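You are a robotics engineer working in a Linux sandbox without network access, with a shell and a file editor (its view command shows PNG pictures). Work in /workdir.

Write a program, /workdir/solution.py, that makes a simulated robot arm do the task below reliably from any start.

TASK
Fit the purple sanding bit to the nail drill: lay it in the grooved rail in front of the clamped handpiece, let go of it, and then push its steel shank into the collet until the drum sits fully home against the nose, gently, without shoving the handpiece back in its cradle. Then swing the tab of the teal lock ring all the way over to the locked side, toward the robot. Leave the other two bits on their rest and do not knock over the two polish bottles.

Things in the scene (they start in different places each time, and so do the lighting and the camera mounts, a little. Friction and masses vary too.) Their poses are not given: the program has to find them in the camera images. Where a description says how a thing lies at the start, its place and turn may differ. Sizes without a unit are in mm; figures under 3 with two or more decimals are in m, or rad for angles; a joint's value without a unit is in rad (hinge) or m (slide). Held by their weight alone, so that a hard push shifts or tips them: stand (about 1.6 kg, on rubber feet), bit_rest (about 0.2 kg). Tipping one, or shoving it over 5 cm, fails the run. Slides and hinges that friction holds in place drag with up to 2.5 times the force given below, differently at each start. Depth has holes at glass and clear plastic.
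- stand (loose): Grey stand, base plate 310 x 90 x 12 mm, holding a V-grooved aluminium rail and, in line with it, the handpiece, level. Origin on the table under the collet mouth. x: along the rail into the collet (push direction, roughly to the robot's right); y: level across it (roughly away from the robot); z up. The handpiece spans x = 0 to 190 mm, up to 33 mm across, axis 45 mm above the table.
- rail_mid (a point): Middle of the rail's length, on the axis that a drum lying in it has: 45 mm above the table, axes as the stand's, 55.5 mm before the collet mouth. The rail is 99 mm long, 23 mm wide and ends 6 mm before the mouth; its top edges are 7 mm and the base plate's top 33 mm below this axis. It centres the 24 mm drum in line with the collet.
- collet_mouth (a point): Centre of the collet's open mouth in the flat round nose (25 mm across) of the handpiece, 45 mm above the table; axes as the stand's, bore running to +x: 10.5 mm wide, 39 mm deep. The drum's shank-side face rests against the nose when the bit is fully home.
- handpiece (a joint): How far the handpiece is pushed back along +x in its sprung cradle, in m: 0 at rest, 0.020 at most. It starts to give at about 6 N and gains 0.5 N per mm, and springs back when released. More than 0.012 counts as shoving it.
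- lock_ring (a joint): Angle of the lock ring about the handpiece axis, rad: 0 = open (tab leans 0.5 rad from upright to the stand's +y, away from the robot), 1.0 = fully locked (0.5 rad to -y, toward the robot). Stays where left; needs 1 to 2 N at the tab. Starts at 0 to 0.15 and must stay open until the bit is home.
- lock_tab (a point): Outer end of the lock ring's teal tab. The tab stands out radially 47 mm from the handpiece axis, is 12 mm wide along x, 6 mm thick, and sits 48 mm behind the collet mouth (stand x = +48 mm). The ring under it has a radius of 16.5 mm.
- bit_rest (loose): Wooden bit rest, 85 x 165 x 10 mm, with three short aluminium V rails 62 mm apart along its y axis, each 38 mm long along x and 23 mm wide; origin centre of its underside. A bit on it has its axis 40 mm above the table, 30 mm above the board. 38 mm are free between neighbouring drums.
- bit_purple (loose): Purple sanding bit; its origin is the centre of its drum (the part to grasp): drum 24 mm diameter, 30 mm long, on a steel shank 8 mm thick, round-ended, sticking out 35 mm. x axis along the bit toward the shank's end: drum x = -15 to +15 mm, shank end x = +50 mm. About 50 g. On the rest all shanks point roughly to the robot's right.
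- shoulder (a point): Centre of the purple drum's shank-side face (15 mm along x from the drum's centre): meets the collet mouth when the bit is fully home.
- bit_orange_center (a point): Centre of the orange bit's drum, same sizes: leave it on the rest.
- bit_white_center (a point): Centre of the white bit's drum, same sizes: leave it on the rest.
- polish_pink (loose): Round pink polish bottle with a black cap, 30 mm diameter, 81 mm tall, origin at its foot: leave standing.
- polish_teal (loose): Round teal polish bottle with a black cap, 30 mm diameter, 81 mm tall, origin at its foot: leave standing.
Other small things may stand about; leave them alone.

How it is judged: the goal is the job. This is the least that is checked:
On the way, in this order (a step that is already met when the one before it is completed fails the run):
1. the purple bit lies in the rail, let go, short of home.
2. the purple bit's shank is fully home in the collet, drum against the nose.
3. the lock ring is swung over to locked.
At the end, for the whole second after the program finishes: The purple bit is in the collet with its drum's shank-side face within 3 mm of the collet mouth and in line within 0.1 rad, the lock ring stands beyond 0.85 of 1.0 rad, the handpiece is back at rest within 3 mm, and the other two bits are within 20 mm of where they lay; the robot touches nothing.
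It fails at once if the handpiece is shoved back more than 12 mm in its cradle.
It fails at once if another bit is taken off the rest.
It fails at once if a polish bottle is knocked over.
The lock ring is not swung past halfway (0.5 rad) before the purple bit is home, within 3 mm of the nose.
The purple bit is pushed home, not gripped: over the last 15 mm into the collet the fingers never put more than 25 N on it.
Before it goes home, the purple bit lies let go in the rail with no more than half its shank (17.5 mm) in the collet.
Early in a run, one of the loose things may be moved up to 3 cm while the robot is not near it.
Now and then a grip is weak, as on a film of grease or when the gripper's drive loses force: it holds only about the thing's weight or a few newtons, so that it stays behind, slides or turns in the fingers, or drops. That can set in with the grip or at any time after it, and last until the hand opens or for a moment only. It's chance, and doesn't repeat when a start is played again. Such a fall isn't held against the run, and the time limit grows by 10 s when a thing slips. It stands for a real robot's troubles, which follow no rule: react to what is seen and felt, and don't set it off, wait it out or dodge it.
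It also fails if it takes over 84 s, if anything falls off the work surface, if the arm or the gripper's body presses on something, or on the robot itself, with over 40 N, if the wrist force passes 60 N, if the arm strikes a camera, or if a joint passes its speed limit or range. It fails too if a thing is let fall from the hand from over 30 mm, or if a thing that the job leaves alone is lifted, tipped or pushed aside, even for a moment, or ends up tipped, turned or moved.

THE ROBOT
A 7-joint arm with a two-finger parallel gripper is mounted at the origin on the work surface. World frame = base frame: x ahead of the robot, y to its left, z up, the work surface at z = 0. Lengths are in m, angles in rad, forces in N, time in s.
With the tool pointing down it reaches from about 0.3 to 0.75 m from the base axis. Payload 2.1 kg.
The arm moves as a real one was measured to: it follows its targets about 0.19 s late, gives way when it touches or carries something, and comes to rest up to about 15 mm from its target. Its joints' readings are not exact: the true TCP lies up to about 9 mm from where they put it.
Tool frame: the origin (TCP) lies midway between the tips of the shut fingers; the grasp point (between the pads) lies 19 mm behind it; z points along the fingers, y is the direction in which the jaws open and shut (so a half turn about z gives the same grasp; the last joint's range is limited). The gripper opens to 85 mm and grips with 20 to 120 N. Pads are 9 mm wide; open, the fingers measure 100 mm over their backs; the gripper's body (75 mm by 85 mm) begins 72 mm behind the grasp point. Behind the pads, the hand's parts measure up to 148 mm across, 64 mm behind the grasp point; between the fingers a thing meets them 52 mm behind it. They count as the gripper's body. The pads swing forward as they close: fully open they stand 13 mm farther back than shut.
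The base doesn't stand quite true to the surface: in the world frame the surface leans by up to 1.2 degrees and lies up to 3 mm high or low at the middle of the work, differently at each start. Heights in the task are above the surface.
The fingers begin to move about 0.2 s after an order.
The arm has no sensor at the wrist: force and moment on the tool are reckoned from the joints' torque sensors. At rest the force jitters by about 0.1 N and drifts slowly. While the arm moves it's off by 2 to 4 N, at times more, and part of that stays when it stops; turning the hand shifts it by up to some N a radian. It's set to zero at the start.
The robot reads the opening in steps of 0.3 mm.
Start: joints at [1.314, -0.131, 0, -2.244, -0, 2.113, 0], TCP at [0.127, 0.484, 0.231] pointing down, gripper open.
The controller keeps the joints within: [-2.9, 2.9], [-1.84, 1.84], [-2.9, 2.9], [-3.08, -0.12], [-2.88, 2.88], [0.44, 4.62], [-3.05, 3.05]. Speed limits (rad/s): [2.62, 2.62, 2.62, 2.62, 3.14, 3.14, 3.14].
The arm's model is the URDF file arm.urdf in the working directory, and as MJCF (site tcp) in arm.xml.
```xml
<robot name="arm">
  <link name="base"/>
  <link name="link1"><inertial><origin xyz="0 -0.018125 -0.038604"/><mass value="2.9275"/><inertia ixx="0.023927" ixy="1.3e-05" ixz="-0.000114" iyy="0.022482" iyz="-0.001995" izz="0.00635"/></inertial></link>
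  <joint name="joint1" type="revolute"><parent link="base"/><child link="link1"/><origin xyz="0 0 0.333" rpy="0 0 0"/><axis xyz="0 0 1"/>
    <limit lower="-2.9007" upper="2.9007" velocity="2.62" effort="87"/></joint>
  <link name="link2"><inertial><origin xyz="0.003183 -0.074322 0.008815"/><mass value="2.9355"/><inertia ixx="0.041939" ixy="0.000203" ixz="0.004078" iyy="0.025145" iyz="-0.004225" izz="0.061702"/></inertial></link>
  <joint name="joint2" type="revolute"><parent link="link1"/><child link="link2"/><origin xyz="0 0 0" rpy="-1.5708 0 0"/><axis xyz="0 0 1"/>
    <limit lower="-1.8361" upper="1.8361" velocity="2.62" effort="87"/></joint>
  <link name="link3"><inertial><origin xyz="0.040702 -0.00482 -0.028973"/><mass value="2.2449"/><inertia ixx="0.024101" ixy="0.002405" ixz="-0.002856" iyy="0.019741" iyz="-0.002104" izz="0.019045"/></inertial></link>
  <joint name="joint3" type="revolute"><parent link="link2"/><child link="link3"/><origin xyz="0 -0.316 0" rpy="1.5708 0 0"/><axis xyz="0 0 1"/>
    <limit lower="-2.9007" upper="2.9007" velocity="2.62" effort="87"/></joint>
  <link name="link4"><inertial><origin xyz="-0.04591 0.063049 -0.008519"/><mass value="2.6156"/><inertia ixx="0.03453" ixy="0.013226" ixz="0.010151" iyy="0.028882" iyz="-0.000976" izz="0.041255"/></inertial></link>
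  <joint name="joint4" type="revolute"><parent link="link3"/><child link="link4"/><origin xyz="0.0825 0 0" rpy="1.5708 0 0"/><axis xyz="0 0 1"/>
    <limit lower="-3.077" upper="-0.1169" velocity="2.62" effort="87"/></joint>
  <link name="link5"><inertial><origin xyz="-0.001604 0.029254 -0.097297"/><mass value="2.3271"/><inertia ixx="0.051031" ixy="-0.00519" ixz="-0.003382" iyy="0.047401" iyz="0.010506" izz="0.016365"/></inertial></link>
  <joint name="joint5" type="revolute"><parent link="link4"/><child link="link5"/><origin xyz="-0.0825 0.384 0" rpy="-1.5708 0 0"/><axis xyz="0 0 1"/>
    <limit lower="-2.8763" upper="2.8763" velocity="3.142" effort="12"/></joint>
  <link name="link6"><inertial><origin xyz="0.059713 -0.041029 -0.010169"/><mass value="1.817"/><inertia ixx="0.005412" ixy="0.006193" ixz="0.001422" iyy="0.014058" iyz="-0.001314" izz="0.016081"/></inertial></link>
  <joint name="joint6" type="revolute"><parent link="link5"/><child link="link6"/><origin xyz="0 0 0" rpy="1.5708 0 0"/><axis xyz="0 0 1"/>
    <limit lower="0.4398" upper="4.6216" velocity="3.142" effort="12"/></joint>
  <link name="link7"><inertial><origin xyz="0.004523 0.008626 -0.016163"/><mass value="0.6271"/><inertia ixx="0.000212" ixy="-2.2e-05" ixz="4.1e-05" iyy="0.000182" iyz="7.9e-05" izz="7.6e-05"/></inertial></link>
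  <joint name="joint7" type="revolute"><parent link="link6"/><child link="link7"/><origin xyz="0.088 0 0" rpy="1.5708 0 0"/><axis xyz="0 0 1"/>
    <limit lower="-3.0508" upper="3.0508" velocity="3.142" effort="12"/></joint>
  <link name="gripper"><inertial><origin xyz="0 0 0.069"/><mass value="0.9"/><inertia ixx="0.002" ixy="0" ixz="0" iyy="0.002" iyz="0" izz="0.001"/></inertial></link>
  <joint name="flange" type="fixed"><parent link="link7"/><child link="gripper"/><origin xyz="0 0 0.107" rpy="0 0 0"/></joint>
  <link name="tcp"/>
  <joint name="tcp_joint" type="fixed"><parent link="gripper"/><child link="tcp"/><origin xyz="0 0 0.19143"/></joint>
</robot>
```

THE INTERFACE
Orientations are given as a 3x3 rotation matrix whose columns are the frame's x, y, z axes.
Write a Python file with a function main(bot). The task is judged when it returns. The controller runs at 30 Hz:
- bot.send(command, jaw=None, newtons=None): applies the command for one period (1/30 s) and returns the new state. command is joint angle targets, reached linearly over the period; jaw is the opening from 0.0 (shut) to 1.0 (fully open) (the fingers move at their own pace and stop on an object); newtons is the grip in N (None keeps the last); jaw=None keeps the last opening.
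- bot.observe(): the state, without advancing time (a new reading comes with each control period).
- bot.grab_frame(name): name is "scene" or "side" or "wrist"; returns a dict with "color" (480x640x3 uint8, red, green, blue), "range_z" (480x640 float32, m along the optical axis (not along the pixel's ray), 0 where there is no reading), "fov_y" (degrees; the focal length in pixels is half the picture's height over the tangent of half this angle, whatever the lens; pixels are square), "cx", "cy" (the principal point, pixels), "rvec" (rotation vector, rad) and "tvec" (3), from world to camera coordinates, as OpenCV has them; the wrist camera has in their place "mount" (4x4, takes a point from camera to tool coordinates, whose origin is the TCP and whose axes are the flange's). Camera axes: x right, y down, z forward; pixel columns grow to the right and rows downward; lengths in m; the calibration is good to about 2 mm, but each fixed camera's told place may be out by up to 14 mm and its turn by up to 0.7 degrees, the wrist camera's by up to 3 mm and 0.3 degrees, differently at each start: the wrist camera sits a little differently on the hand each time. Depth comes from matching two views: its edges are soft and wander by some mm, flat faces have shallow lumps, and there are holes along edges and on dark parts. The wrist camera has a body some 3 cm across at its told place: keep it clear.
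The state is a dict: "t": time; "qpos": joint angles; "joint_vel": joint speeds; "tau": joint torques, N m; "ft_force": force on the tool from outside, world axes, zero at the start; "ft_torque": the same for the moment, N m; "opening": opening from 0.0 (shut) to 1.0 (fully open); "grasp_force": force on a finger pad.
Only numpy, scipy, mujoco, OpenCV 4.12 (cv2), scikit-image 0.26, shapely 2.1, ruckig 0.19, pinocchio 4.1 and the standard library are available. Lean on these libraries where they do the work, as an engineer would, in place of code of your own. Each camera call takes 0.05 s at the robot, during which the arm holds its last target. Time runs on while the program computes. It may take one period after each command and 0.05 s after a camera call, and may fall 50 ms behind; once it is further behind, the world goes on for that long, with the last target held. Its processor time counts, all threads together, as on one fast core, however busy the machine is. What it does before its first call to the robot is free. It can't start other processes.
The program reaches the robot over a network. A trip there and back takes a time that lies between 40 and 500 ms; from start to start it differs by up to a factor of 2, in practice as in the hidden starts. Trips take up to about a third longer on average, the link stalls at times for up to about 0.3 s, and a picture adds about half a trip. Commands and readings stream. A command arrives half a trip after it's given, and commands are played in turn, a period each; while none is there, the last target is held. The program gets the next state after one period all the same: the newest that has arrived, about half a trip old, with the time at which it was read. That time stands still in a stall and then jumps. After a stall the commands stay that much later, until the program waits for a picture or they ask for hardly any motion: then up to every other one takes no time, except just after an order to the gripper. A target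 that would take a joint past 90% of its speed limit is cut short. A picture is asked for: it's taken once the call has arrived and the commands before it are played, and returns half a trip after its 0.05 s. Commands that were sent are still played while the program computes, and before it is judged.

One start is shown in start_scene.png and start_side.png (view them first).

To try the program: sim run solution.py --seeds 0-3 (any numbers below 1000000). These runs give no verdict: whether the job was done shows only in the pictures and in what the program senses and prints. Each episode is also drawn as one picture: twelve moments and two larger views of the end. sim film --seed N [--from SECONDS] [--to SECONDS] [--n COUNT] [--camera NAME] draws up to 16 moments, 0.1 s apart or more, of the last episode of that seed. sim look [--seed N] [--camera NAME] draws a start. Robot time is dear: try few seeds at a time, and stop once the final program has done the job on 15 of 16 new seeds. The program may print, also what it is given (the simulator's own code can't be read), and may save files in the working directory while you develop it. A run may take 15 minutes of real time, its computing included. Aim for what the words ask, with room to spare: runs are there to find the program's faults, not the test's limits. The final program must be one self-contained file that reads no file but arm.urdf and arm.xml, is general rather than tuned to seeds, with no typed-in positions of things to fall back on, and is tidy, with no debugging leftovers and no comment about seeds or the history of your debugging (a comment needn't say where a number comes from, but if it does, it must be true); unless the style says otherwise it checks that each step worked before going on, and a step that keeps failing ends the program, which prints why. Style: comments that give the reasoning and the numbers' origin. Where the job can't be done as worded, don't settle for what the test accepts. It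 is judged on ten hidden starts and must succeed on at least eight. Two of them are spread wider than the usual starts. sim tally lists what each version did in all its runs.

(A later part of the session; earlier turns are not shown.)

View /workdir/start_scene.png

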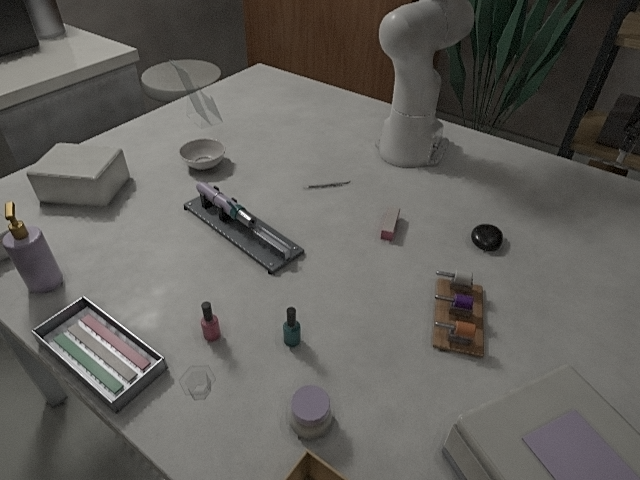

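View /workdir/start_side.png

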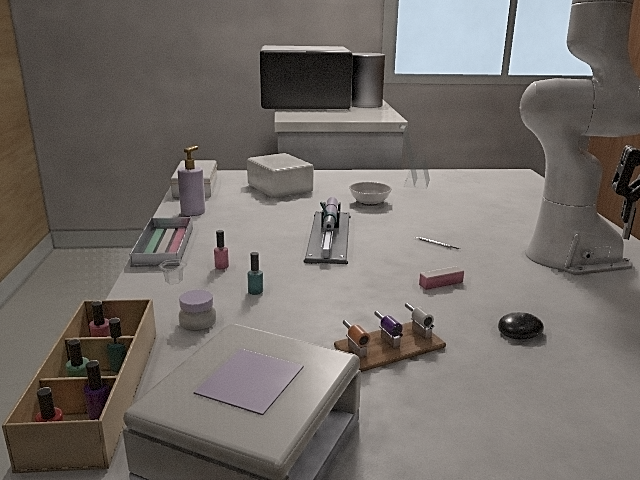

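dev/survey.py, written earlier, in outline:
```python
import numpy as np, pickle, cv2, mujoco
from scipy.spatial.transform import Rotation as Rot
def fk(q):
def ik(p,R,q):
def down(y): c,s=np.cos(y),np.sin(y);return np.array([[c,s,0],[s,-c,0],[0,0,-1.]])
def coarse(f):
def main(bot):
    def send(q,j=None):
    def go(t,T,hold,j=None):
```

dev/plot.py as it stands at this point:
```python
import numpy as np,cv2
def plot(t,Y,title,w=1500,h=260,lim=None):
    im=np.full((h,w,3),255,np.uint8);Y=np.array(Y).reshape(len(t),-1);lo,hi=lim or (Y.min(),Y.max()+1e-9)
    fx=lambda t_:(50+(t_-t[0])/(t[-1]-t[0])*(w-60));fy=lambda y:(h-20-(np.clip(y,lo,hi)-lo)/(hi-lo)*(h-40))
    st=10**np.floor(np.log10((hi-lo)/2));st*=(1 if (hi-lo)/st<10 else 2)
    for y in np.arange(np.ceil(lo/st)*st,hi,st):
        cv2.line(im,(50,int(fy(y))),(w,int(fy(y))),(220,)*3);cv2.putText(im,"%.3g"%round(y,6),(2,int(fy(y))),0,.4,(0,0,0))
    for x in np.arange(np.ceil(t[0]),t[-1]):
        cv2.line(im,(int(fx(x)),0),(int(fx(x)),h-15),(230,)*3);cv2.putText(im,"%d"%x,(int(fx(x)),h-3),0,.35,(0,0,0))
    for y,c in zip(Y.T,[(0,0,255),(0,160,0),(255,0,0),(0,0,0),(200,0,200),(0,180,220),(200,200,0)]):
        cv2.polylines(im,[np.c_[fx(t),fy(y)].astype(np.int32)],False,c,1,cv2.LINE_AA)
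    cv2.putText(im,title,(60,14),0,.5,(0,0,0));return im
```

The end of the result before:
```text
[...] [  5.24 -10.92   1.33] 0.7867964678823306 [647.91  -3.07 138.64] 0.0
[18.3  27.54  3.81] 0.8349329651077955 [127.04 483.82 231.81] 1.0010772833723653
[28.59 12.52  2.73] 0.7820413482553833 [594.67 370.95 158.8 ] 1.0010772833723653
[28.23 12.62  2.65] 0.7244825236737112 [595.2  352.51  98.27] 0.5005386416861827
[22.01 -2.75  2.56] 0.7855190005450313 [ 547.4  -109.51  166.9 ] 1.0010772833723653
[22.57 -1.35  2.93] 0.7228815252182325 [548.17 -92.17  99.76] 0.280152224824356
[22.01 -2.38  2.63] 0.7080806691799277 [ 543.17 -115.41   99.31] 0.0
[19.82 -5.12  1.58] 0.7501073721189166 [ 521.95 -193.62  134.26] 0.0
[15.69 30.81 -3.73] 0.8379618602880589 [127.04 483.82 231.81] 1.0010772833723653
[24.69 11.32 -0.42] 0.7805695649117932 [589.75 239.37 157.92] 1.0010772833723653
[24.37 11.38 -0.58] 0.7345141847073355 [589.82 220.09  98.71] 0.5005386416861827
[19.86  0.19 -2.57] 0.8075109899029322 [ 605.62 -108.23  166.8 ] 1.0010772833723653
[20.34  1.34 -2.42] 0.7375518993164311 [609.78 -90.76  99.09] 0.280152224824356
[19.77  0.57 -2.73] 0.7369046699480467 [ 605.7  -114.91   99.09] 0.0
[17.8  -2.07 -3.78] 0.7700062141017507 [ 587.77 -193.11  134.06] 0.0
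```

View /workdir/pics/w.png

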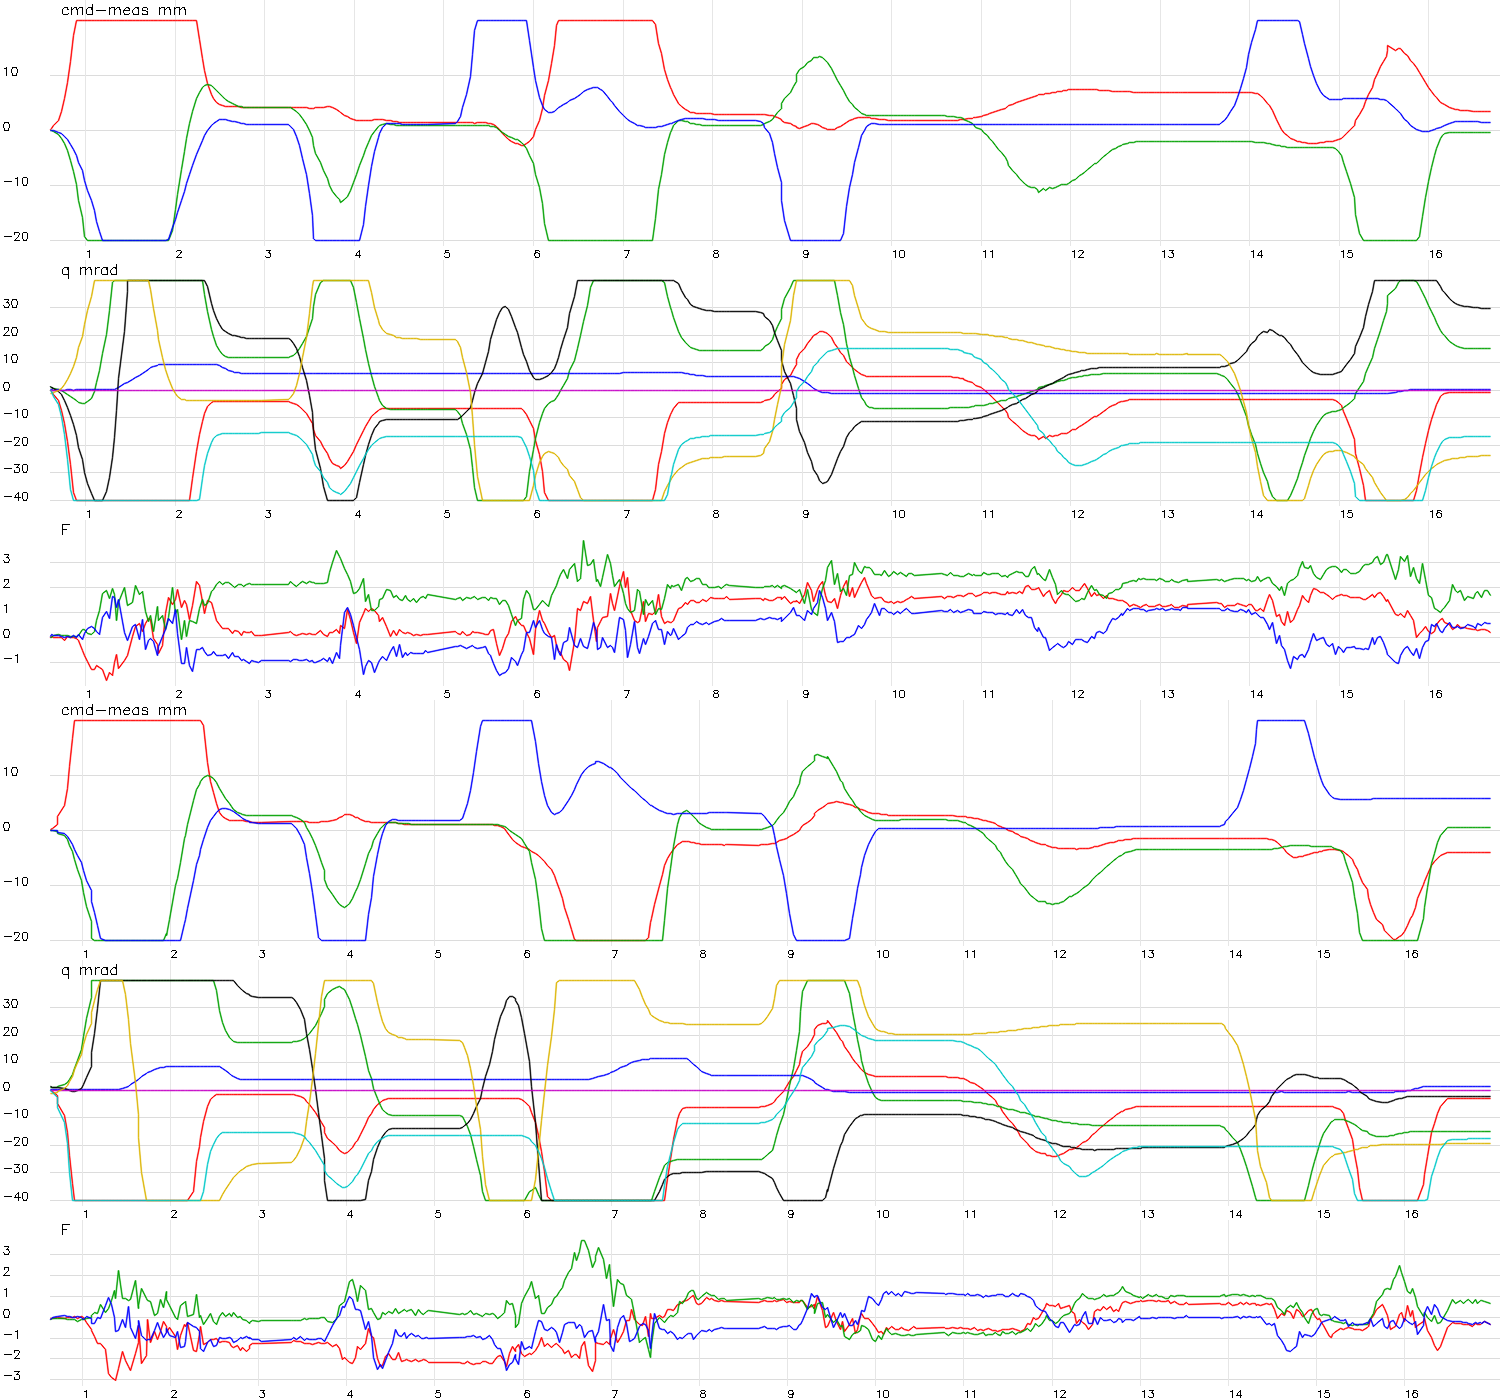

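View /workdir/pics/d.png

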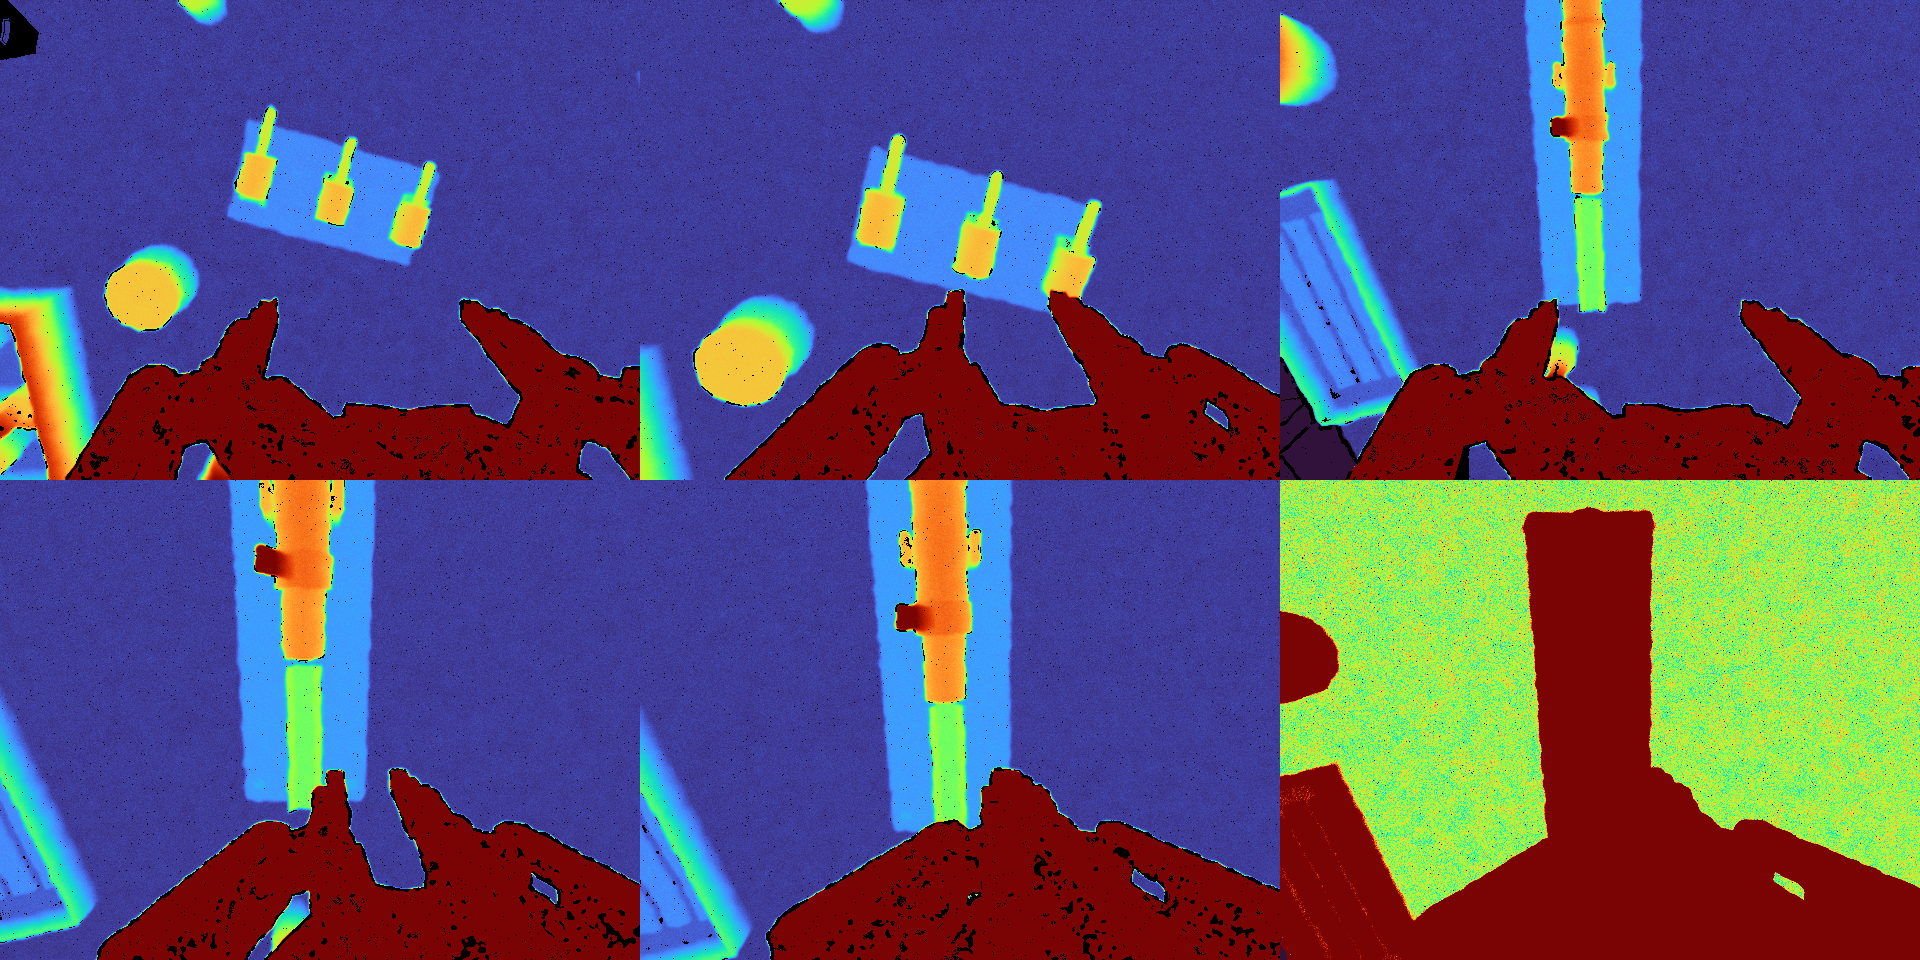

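```bash
cd /workdir; cat > /tmp/a.py <<'E'
import sys;sys.path.insert(0,"dev")
from survey import *;from plot import *;import glob
from scipy.optimize import least_squares
from scipy.ndimage import gaussian_filter1d as gf
np.set_printoptions(precision=3,suppress=True,linewidth=150)
ims=[]
for i,fn in enumerate(sorted(glob.glob("data/sv_*"))):
    log,fr=pickle.load(open(fn,"rb"))
    t=np.array([s["t"] for q,s in log]);qc=np.array([q for q,s in log]);qm=np.array([s["qpos"] for q,s in log]);v=np.array([s["joint_vel"] for q,s in log]);tau=np.array([s["tau"] for q,s in log])
    print(np.unique(np.round(np.diff(t),3),return_counts=True))
    a=gf(v,1,axis=0,order=1)*30
    Js=[];ID=[];G=[]
    for q,vv,aa in zip(qm,v,a):
        D.qpos[:]=q;D.qvel[:]=0;mujoco.mj_forward(M,D);g=D.qfrc_bias.copy();D.qvel[:]=vv;D.qacc[:]=aa;mujoco.mj_inverse(M,D);ID.append(D.qfrc_inverse-g);G.append(g)
        J=np.zeros((6,7));mujoco.mj_jacSite(M,D,J[:3],J[3:],0);Js.append(J)
    Js=np.array(Js);ID=np.array(ID);G=np.array(G)
    JT=np.einsum("nki,nkj->nij",Js[:,:3],Js[:,:3]);JR=np.einsum("nki,nkj->nij",Js[:,3:],Js[:,3:])
    n=np.arange(len(t))
    def tq(x):
        K=np.diag(x[:7])+x[14]*JT+x[15]*JR;Dm=np.diag(x[7:14])+x[16]*JT+x[17]*JR
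        e=np.stack([np.interp(n-x[18],n,qc[:,j]) for j in range(7)],1)-qm
        return np.einsum("nij,nj->ni",K,e)-np.einsum("nij,nj->ni",Dm,v)-ID
    for kx in(400,750):
        x0=np.r_[40,30,50,25,35,25,10,4,6,5,5,3,2,1,kx,15,37,2,4,np.ones(7)*.5]
        def res(y):
            x=x0.copy();x[18:]=y;return ((tq(x)-x[19:]*np.sign(v))*(abs(v)>.006)).ravel()
        r=least_squares(res,x0[18:],loss="soft_l1",f_scale=.1);print(kx,r.cost,r.x)
    x0[18:]=r.x
    r=least_squares(lambda x:np.r_[((tq(x)-x[19:]*np.sign(v))*(abs(v)>.006)).ravel(),30*(x[:7]/x0[:7]-1),1*(x[7:18]/x0[7:18]-1)],x0,loss="soft_l1",f_scale=.1,x_scale=x0);print(r.cost,r.x)
    x0[14]=400;x0[18:]=least_squares(res,x0[18:],loss="soft_l1",f_scale=.1).x
    if i<2:ims+=[plot(t,tq(x0),"friction torque",lim=(-2,2)),plot(t,tau-G-ID,"tau-g-ID",lim=(-2,2)),plot(t,v,"v",lim=(-.1,.1),h=170)]
cv2.imwrite("pics/w.png",np.vstack(ims))
E
python /tmp/a.py
```

View /workdir/pics/w.png

```text
(array([0.   , 0.008, 0.017, 0.025, 0.033, 0.042, 0.05 , 0.058, 0.067, 0.1  , 0.292, 0.3  , 0.308, 0.317]), array([  3,   7,  31,  92, 185,  81,  24,  10,   4,   1,   1,   2,   1,   1]))
400 34.88970739952683 [6.952 0.688 0.102 0.56  1.445 0.5   0.827 0.454]
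750 68.16384916834544 [ 8.229  1.066 -0.27   0.921  2.305  0.5    0.601  0.323]
Traceback (most recent call last):
  File "/tmp/a.py", line 29, in <module>
    r=least_squares(lambda x:np.r_[((tq(x)-x[19:]*np.sign(v))*(abs(v)>.006)).ravel(),30*(x[:7]/x0[:7]-1),1*(x[7:18]/x0[7:18]-1)],x0,loss="soft_l1",f_scale=.1,x_scale=x0);print(r.cost,r.x)
ValueError: `x_scale` must be 'jac' or array_like with positive numbers.
```

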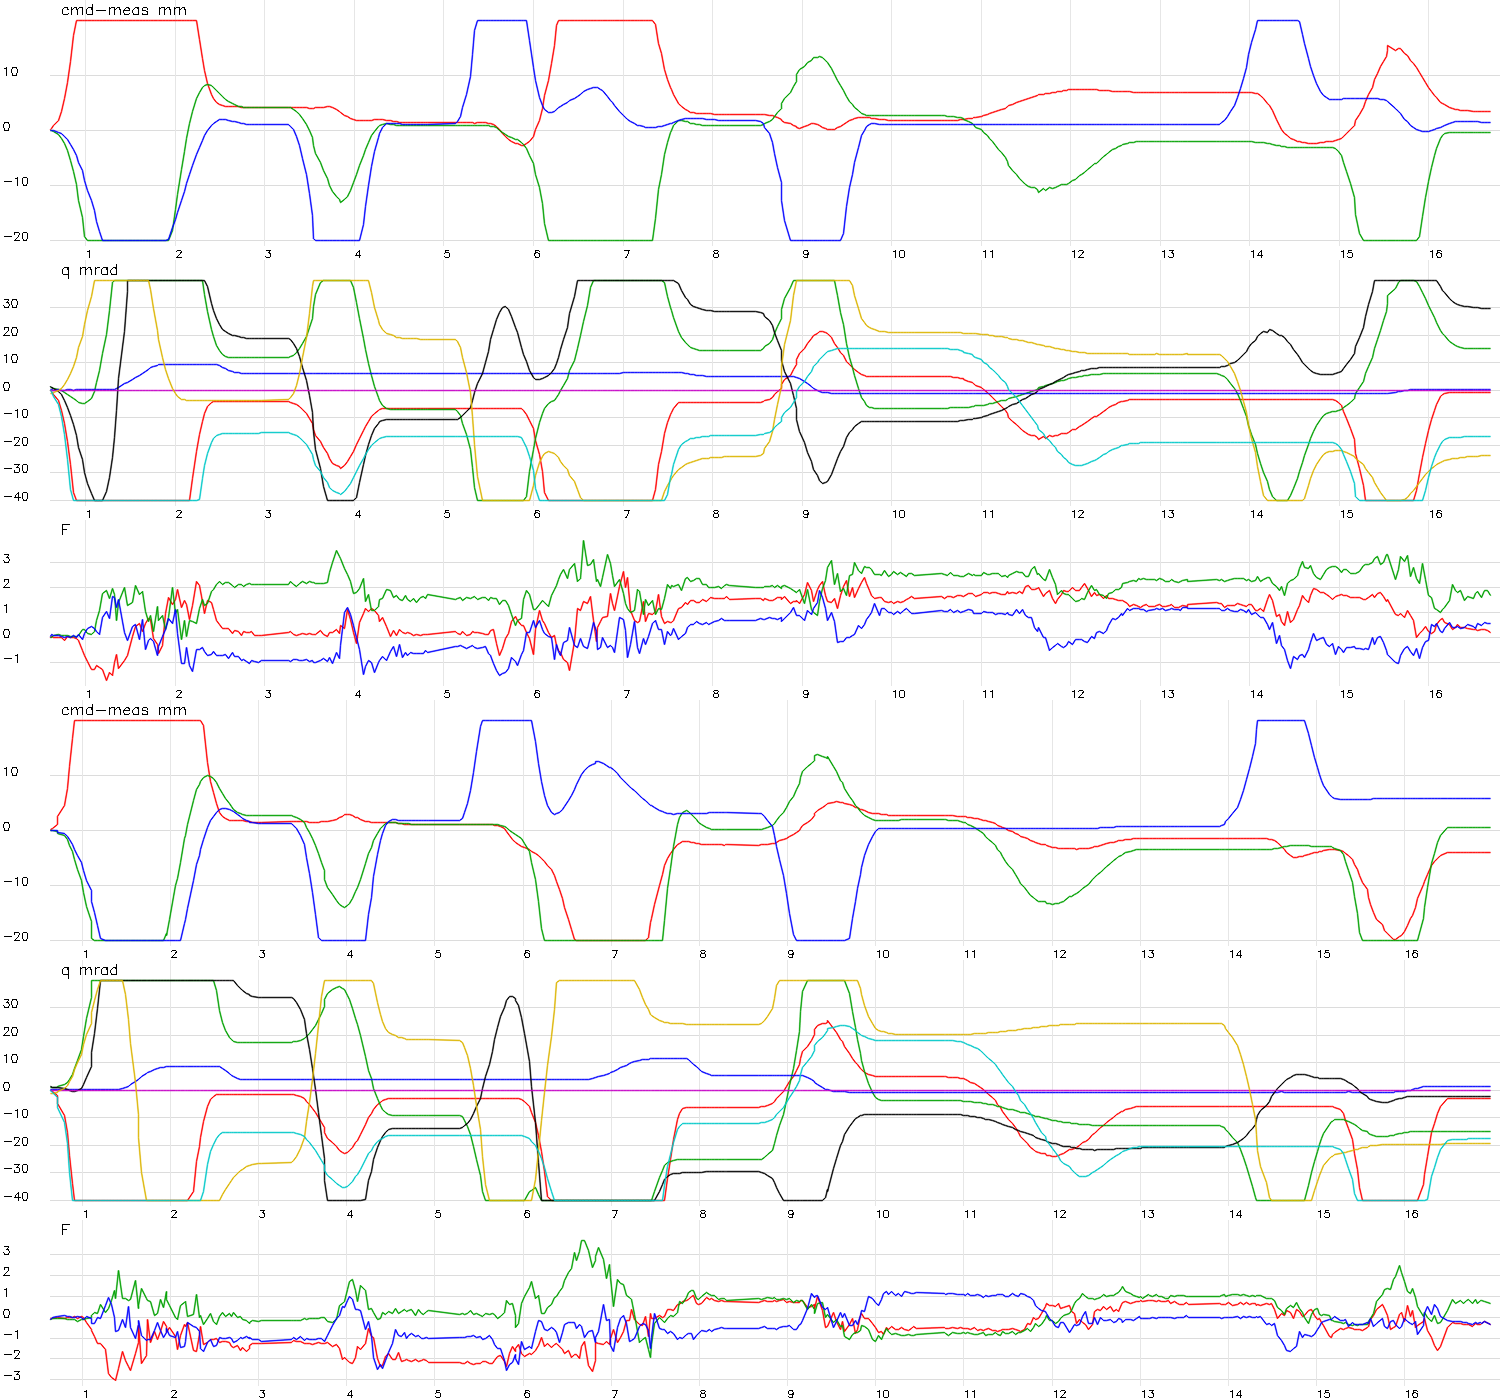

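```bash
cd /workdir; cat > dev/ident.py <<'E'
import sys;sys.path.insert(0,"dev")
from survey import *;from plot import *;import glob
from scipy.optimize import least_squares
from scipy.ndimage import gaussian_filter1d as gf
np.set_printoptions(precision=3,suppress=True,linewidth=170)
ims=[]
for i,fn in enumerate(sorted(glob.glob("data/sv_*"))):
    log,fr=pickle.load(open(fn,"rb"))
    t=np.array([s["t"] for q,s in log]);qc=np.array([q for q,s in log]);qm=np.array([s["qpos"] for q,s in log]);v=np.array([s["joint_vel"] for q,s in log]);tau=np.array([s["tau"] for q,s in log])
    n=np.arange(len(t));seg=np.searchsorted([f["s"]["t"] for f in fr[2:]],t+.02);tc=n/30.
    for k in np.unique(seg):tc[seg==k]+=np.median((t-n/30)[seg==k])
    rs=lambda Y:np.stack([np.interp(tc,t,y) for y in Y.T],1)
    qm,v,tau=rs(qm),rs(v),rs(tau)
    a=gf(v,1,axis=0,order=1)*30
    Js=[];Jf=[];ID=[];G=[]
    for q,vv,aa in zip(qm,v,a):
        D.qpos[:]=q;D.qvel[:]=0;mujoco.mj_forward(M,D);g=D.qfrc_bias.copy();D.qvel[:]=vv;D.qacc[:]=aa;mujoco.mj_inverse(M,D);ID.append(D.qfrc_inverse-g);G.append(g)
        J=np.zeros((6,7));mujoco.mj_jacSite(M,D,J[:3],J[3:],0);Js.append(J)
        J=np.zeros((6,7));mujoco.mj_jacBody(M,D,J[:3],J[3:],8);Jf.append(J)
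    ID=np.array(ID);G=np.array(G)
    for nm,Js in(("tcp",np.array(Js)),("flange",np.array(Jf))):
      JT=np.einsum("nki,nkj->nij",Js[:,:3],Js[:,:3]);JR=np.einsum("nki,nkj->nij",Js[:,3:],Js[:,3:])
      def tq(x):
        K=np.diag(x[:7])+x[14]*JT+x[15]*JR;Dm=np.diag(x[7:14])+x[16]*JT+x[17]*JR
        e=np.stack([np.interp(n-x[18],n,qc[:,j]) for j in range(7)],1)-qm
        return np.einsum("nij,nj->ni",K,e)-np.einsum("nij,nj->ni",Dm,v)-ID
      x0=np.r_[40,30,50,25,35,25,10,4,6,5,5,3,2,1,400,15,37,2,6,np.ones(7)*.5]
      r=least_squares(lambda x:np.r_[((tq(x)-x[19:]*np.sign(v))*(abs(v)>.006)).ravel(),30*(x[:7]/x0[:7]-1),.3*(x[7:18]/x0[7:18]-1)],x0,loss="soft_l1",f_scale=.1,x_scale=x0);print(nm,round(r.cost,1),r.x[7:14],r.x[14:19],r.x[19:])
    if i<2:ims+=[plot(t,tq(r.x),"friction torque",lim=(-2,2)),plot(t,tau-G-ID,"tau-g-ID",lim=(-2,2)),plot(t,v,"v",lim=(-.1,.1),h=170)]
cv2.imwrite("pics/w.png",np.vstack(ims))
E
python dev/ident.py
```

View /workdir/pics/w.png

```text
tcp 15.2 [7.668 6.886 0.396 4.157 3.    4.593 2.403] [155.818  13.149  18.088   0.83    4.634] [0.491 0.482 0.522 0.368 0.5   0.587 0.372]
flange 11.9 [6.933 7.979 2.872 5.128 3.    3.335 2.07 ] [236.525  15.531  24.359   1.118   5.514] [0.585 0.501 0.588 0.806 0.5   0.617 0.415]
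tcp 22.6 [7.629 6.718 1.248 2.674 3.    3.765 1.808] [176.988   8.68   23.174   1.682   6.193] [0.515 0.859 0.494 0.145 0.5   0.661 0.304]
flange 18.3 [6.674 5.581 3.31  5.621 3.    3.493 1.665] [248.271   6.247  29.262   0.639   6.938] [0.662 1.088 0.539 0.646 0.5   0.549 0.247]
tcp 17.0 [ 6.532  5.233 -0.043  4.456  3.     4.327  1.524] [222.94    7.24   26.638   1.499   8.599] [0.666 1.084 0.499 0.318 0.5   0.64  0.304]
flange 14.0 [6.032 5.717 2.921 6.823 3.    3.208 1.434] [272.323   9.107  30.655   1.71    8.954] [0.74  1.133 0.464 0.65  0.5   0.572 0.333]
```

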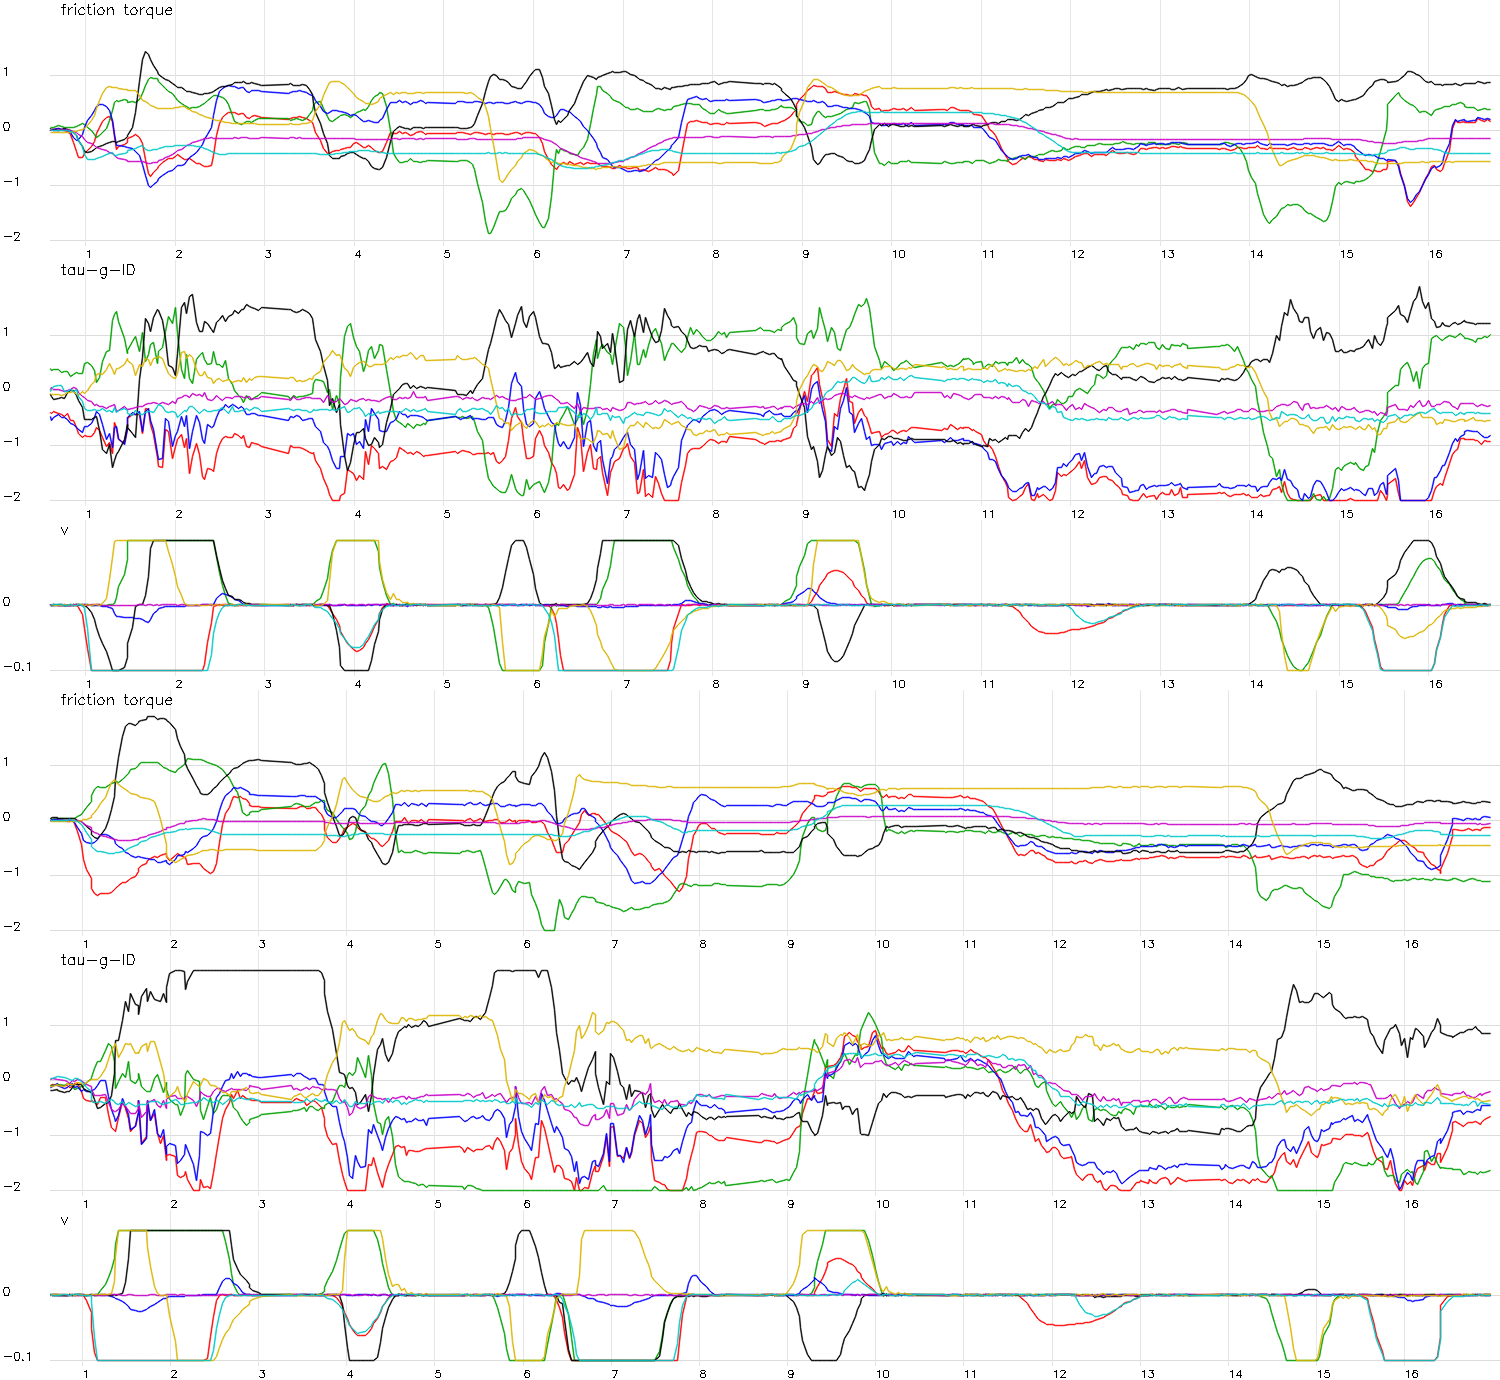

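```bash
cd /workdir; python - <<'E'
s=open("dev/ident.py").read()
s=s[:s.index("    for nm,Js")]+'''    W=rs(np.array([np.r_[s["ft_force"],s["ft_torque"]] for q,s in log]))
    mot=tau+np.einsum("nki,nk->ni",np.array(Js),W)-G
    for nm,Js in(("tcp",np.array(Js)),("flange",np.array(Jf))):
      JT=np.einsum("nki,nkj->nij",Js[:,:3],Js[:,:3]);JR=np.einsum("nki,nkj->nij",Js[:,3:],Js[:,3:])
      def tq(x):
        K=np.diag(x[:7])+x[14]*JT+x[15]*JR;Dm=np.diag(x[7:14])+x[16]*JT+x[17]*JR
        e=np.stack([np.interp(n-x[25:][seg],n,qc[:,j]) for j in range(7)],1)-qm
        return np.einsum("nij,nj->ni",K,e)-np.einsum("nij,nj->ni",Dm,v)+x[18:25]
      x0=np.r_[40,30,50,25,35,25,10,4,6,5,5,3,2,1,400,15,37,2,np.ones(7)*.1,np.ones(seg.max()+1)*7]
      r=least_squares(lambda x:np.r_[(tq(x)-mot).ravel(),.3*(x[:18]/x0[:18]-1)],x0,loss="soft_l1",f_scale=.1,x_scale=x0);print(nm,round(r.cost,1),r.x[:7],r.x[7:14],r.x[14:18],"\\n",r.x[18:25],r.x[25:])
    fr_=mot-ID
    print("fric+",np.array([np.median(fr_[v[:,j]>.01,j]) for j in range(7)])-r.x[18:25],"fric-",np.array([np.median(fr_[v[:,j]<-.01,j]) for j in range(7)])-r.x[18:25])
    if i<2:ims+=[plot(t,tq(r.x)-mot,"resid",lim=(-2,2)),plot(t,mot-ID,"mot-ID",lim=(-2,2)),plot(t,v,"v",lim=(-.1,.1),h=170)]
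cv2.imwrite("pics/w.png",np.vstack(ims))
'''
open("dev/ident2.py","w").write(s)
E
python dev/ident2.py 2>&1 | grep -v -i -e warn -e ret
```

View /workdir/pics/w.png

```text
tcp 26.8 [57.967 53.568 28.936 26.434 35.104 28.622 18.812] [ 6.983  9.736 -2.41   6.08   3.115  3.281  2.378] [247.678   3.817  21.14   -0.118] 
 [-0.049 -0.056  0.103  0.409  0.209  0.217 -0.   ] [6.666 6.391 6.897 6.479 6.188 7.094]
flange 18.7 [54.026 38.129 16.755 23.332 35.033 27.062 10.836] [6.365 8.811 3.953 5.224 3.057 2.427 1.354] [347.195  14.513  28.644   1.492] 
 [-0.126 -0.018  0.052  0.528  0.237  0.333  0.016] [6.847 6.886 7.157 6.909 7.046 7.414]
fric+ [0.932 0.511 0.48  1.153   nan 0.672   nan] fric- [-0.582 -1.911 -0.194 -0.615    nan -0.59  -0.41 ]
tcp 31.1 [ 63.035  56.756 107.848  19.197  35.039  35.006  20.808] [ 7.567 10.106  6.008  4.756  3.052  4.497  2.024] [212.024  -1.149  17.4     0.348] 
 [-0.28  -0.023 -0.316 -0.031  0.016 -0.052 -0.007] [8.647 7.166 8.014 7.488 6.375 7.833]
flange 17.4 [42.425 41.561 72.709 19.623 35.092 30.09  14.569] [5.078 9.012 7.081 4.197 3.006 3.252 1.423] [295.577   8.177  23.962   1.253] 
 [-0.388  0.032 -0.297 -0.009  0.027 -0.049  0.004] [8.783 7.691 8.187 7.861 7.305 8.04 ]
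fric+ [0.64  0.401 0.448 1.146   nan 0.711 0.409] fric- [-0.68  -2.023  0.311 -0.501    nan -0.655 -0.417]
tcp 31.6 [45.076 52.534 74.742 29.644 35.002 28.055 19.753] [5.463 9.049 3.222 6.716 2.912 3.074 1.972] [247.313   1.302  21.124   0.454] 
 [-0.488 -0.219 -0.443  0.091 -0.163  0.055  0.002] [10.188  9.251  9.996 11.045  8.305  9.695]
flange 20.4 [30.095 36.273 60.878 24.444 35.04  26.977 13.531] [3.697 8.051 5.096 4.965 2.955 1.973 1.359] [326.89   10.174  26.712   1.399] 
 [-0.564 -0.137 -0.447  0.064 -0.163  0.042  0.011] [10.334  9.678 10.198 11.558  9.251  9.955]
fric+ [0.578 0.381 0.406 1.226   nan 0.701   nan] fric- [-0.661 -1.966  0.638 -0.623    nan -0.581 -0.412]
```

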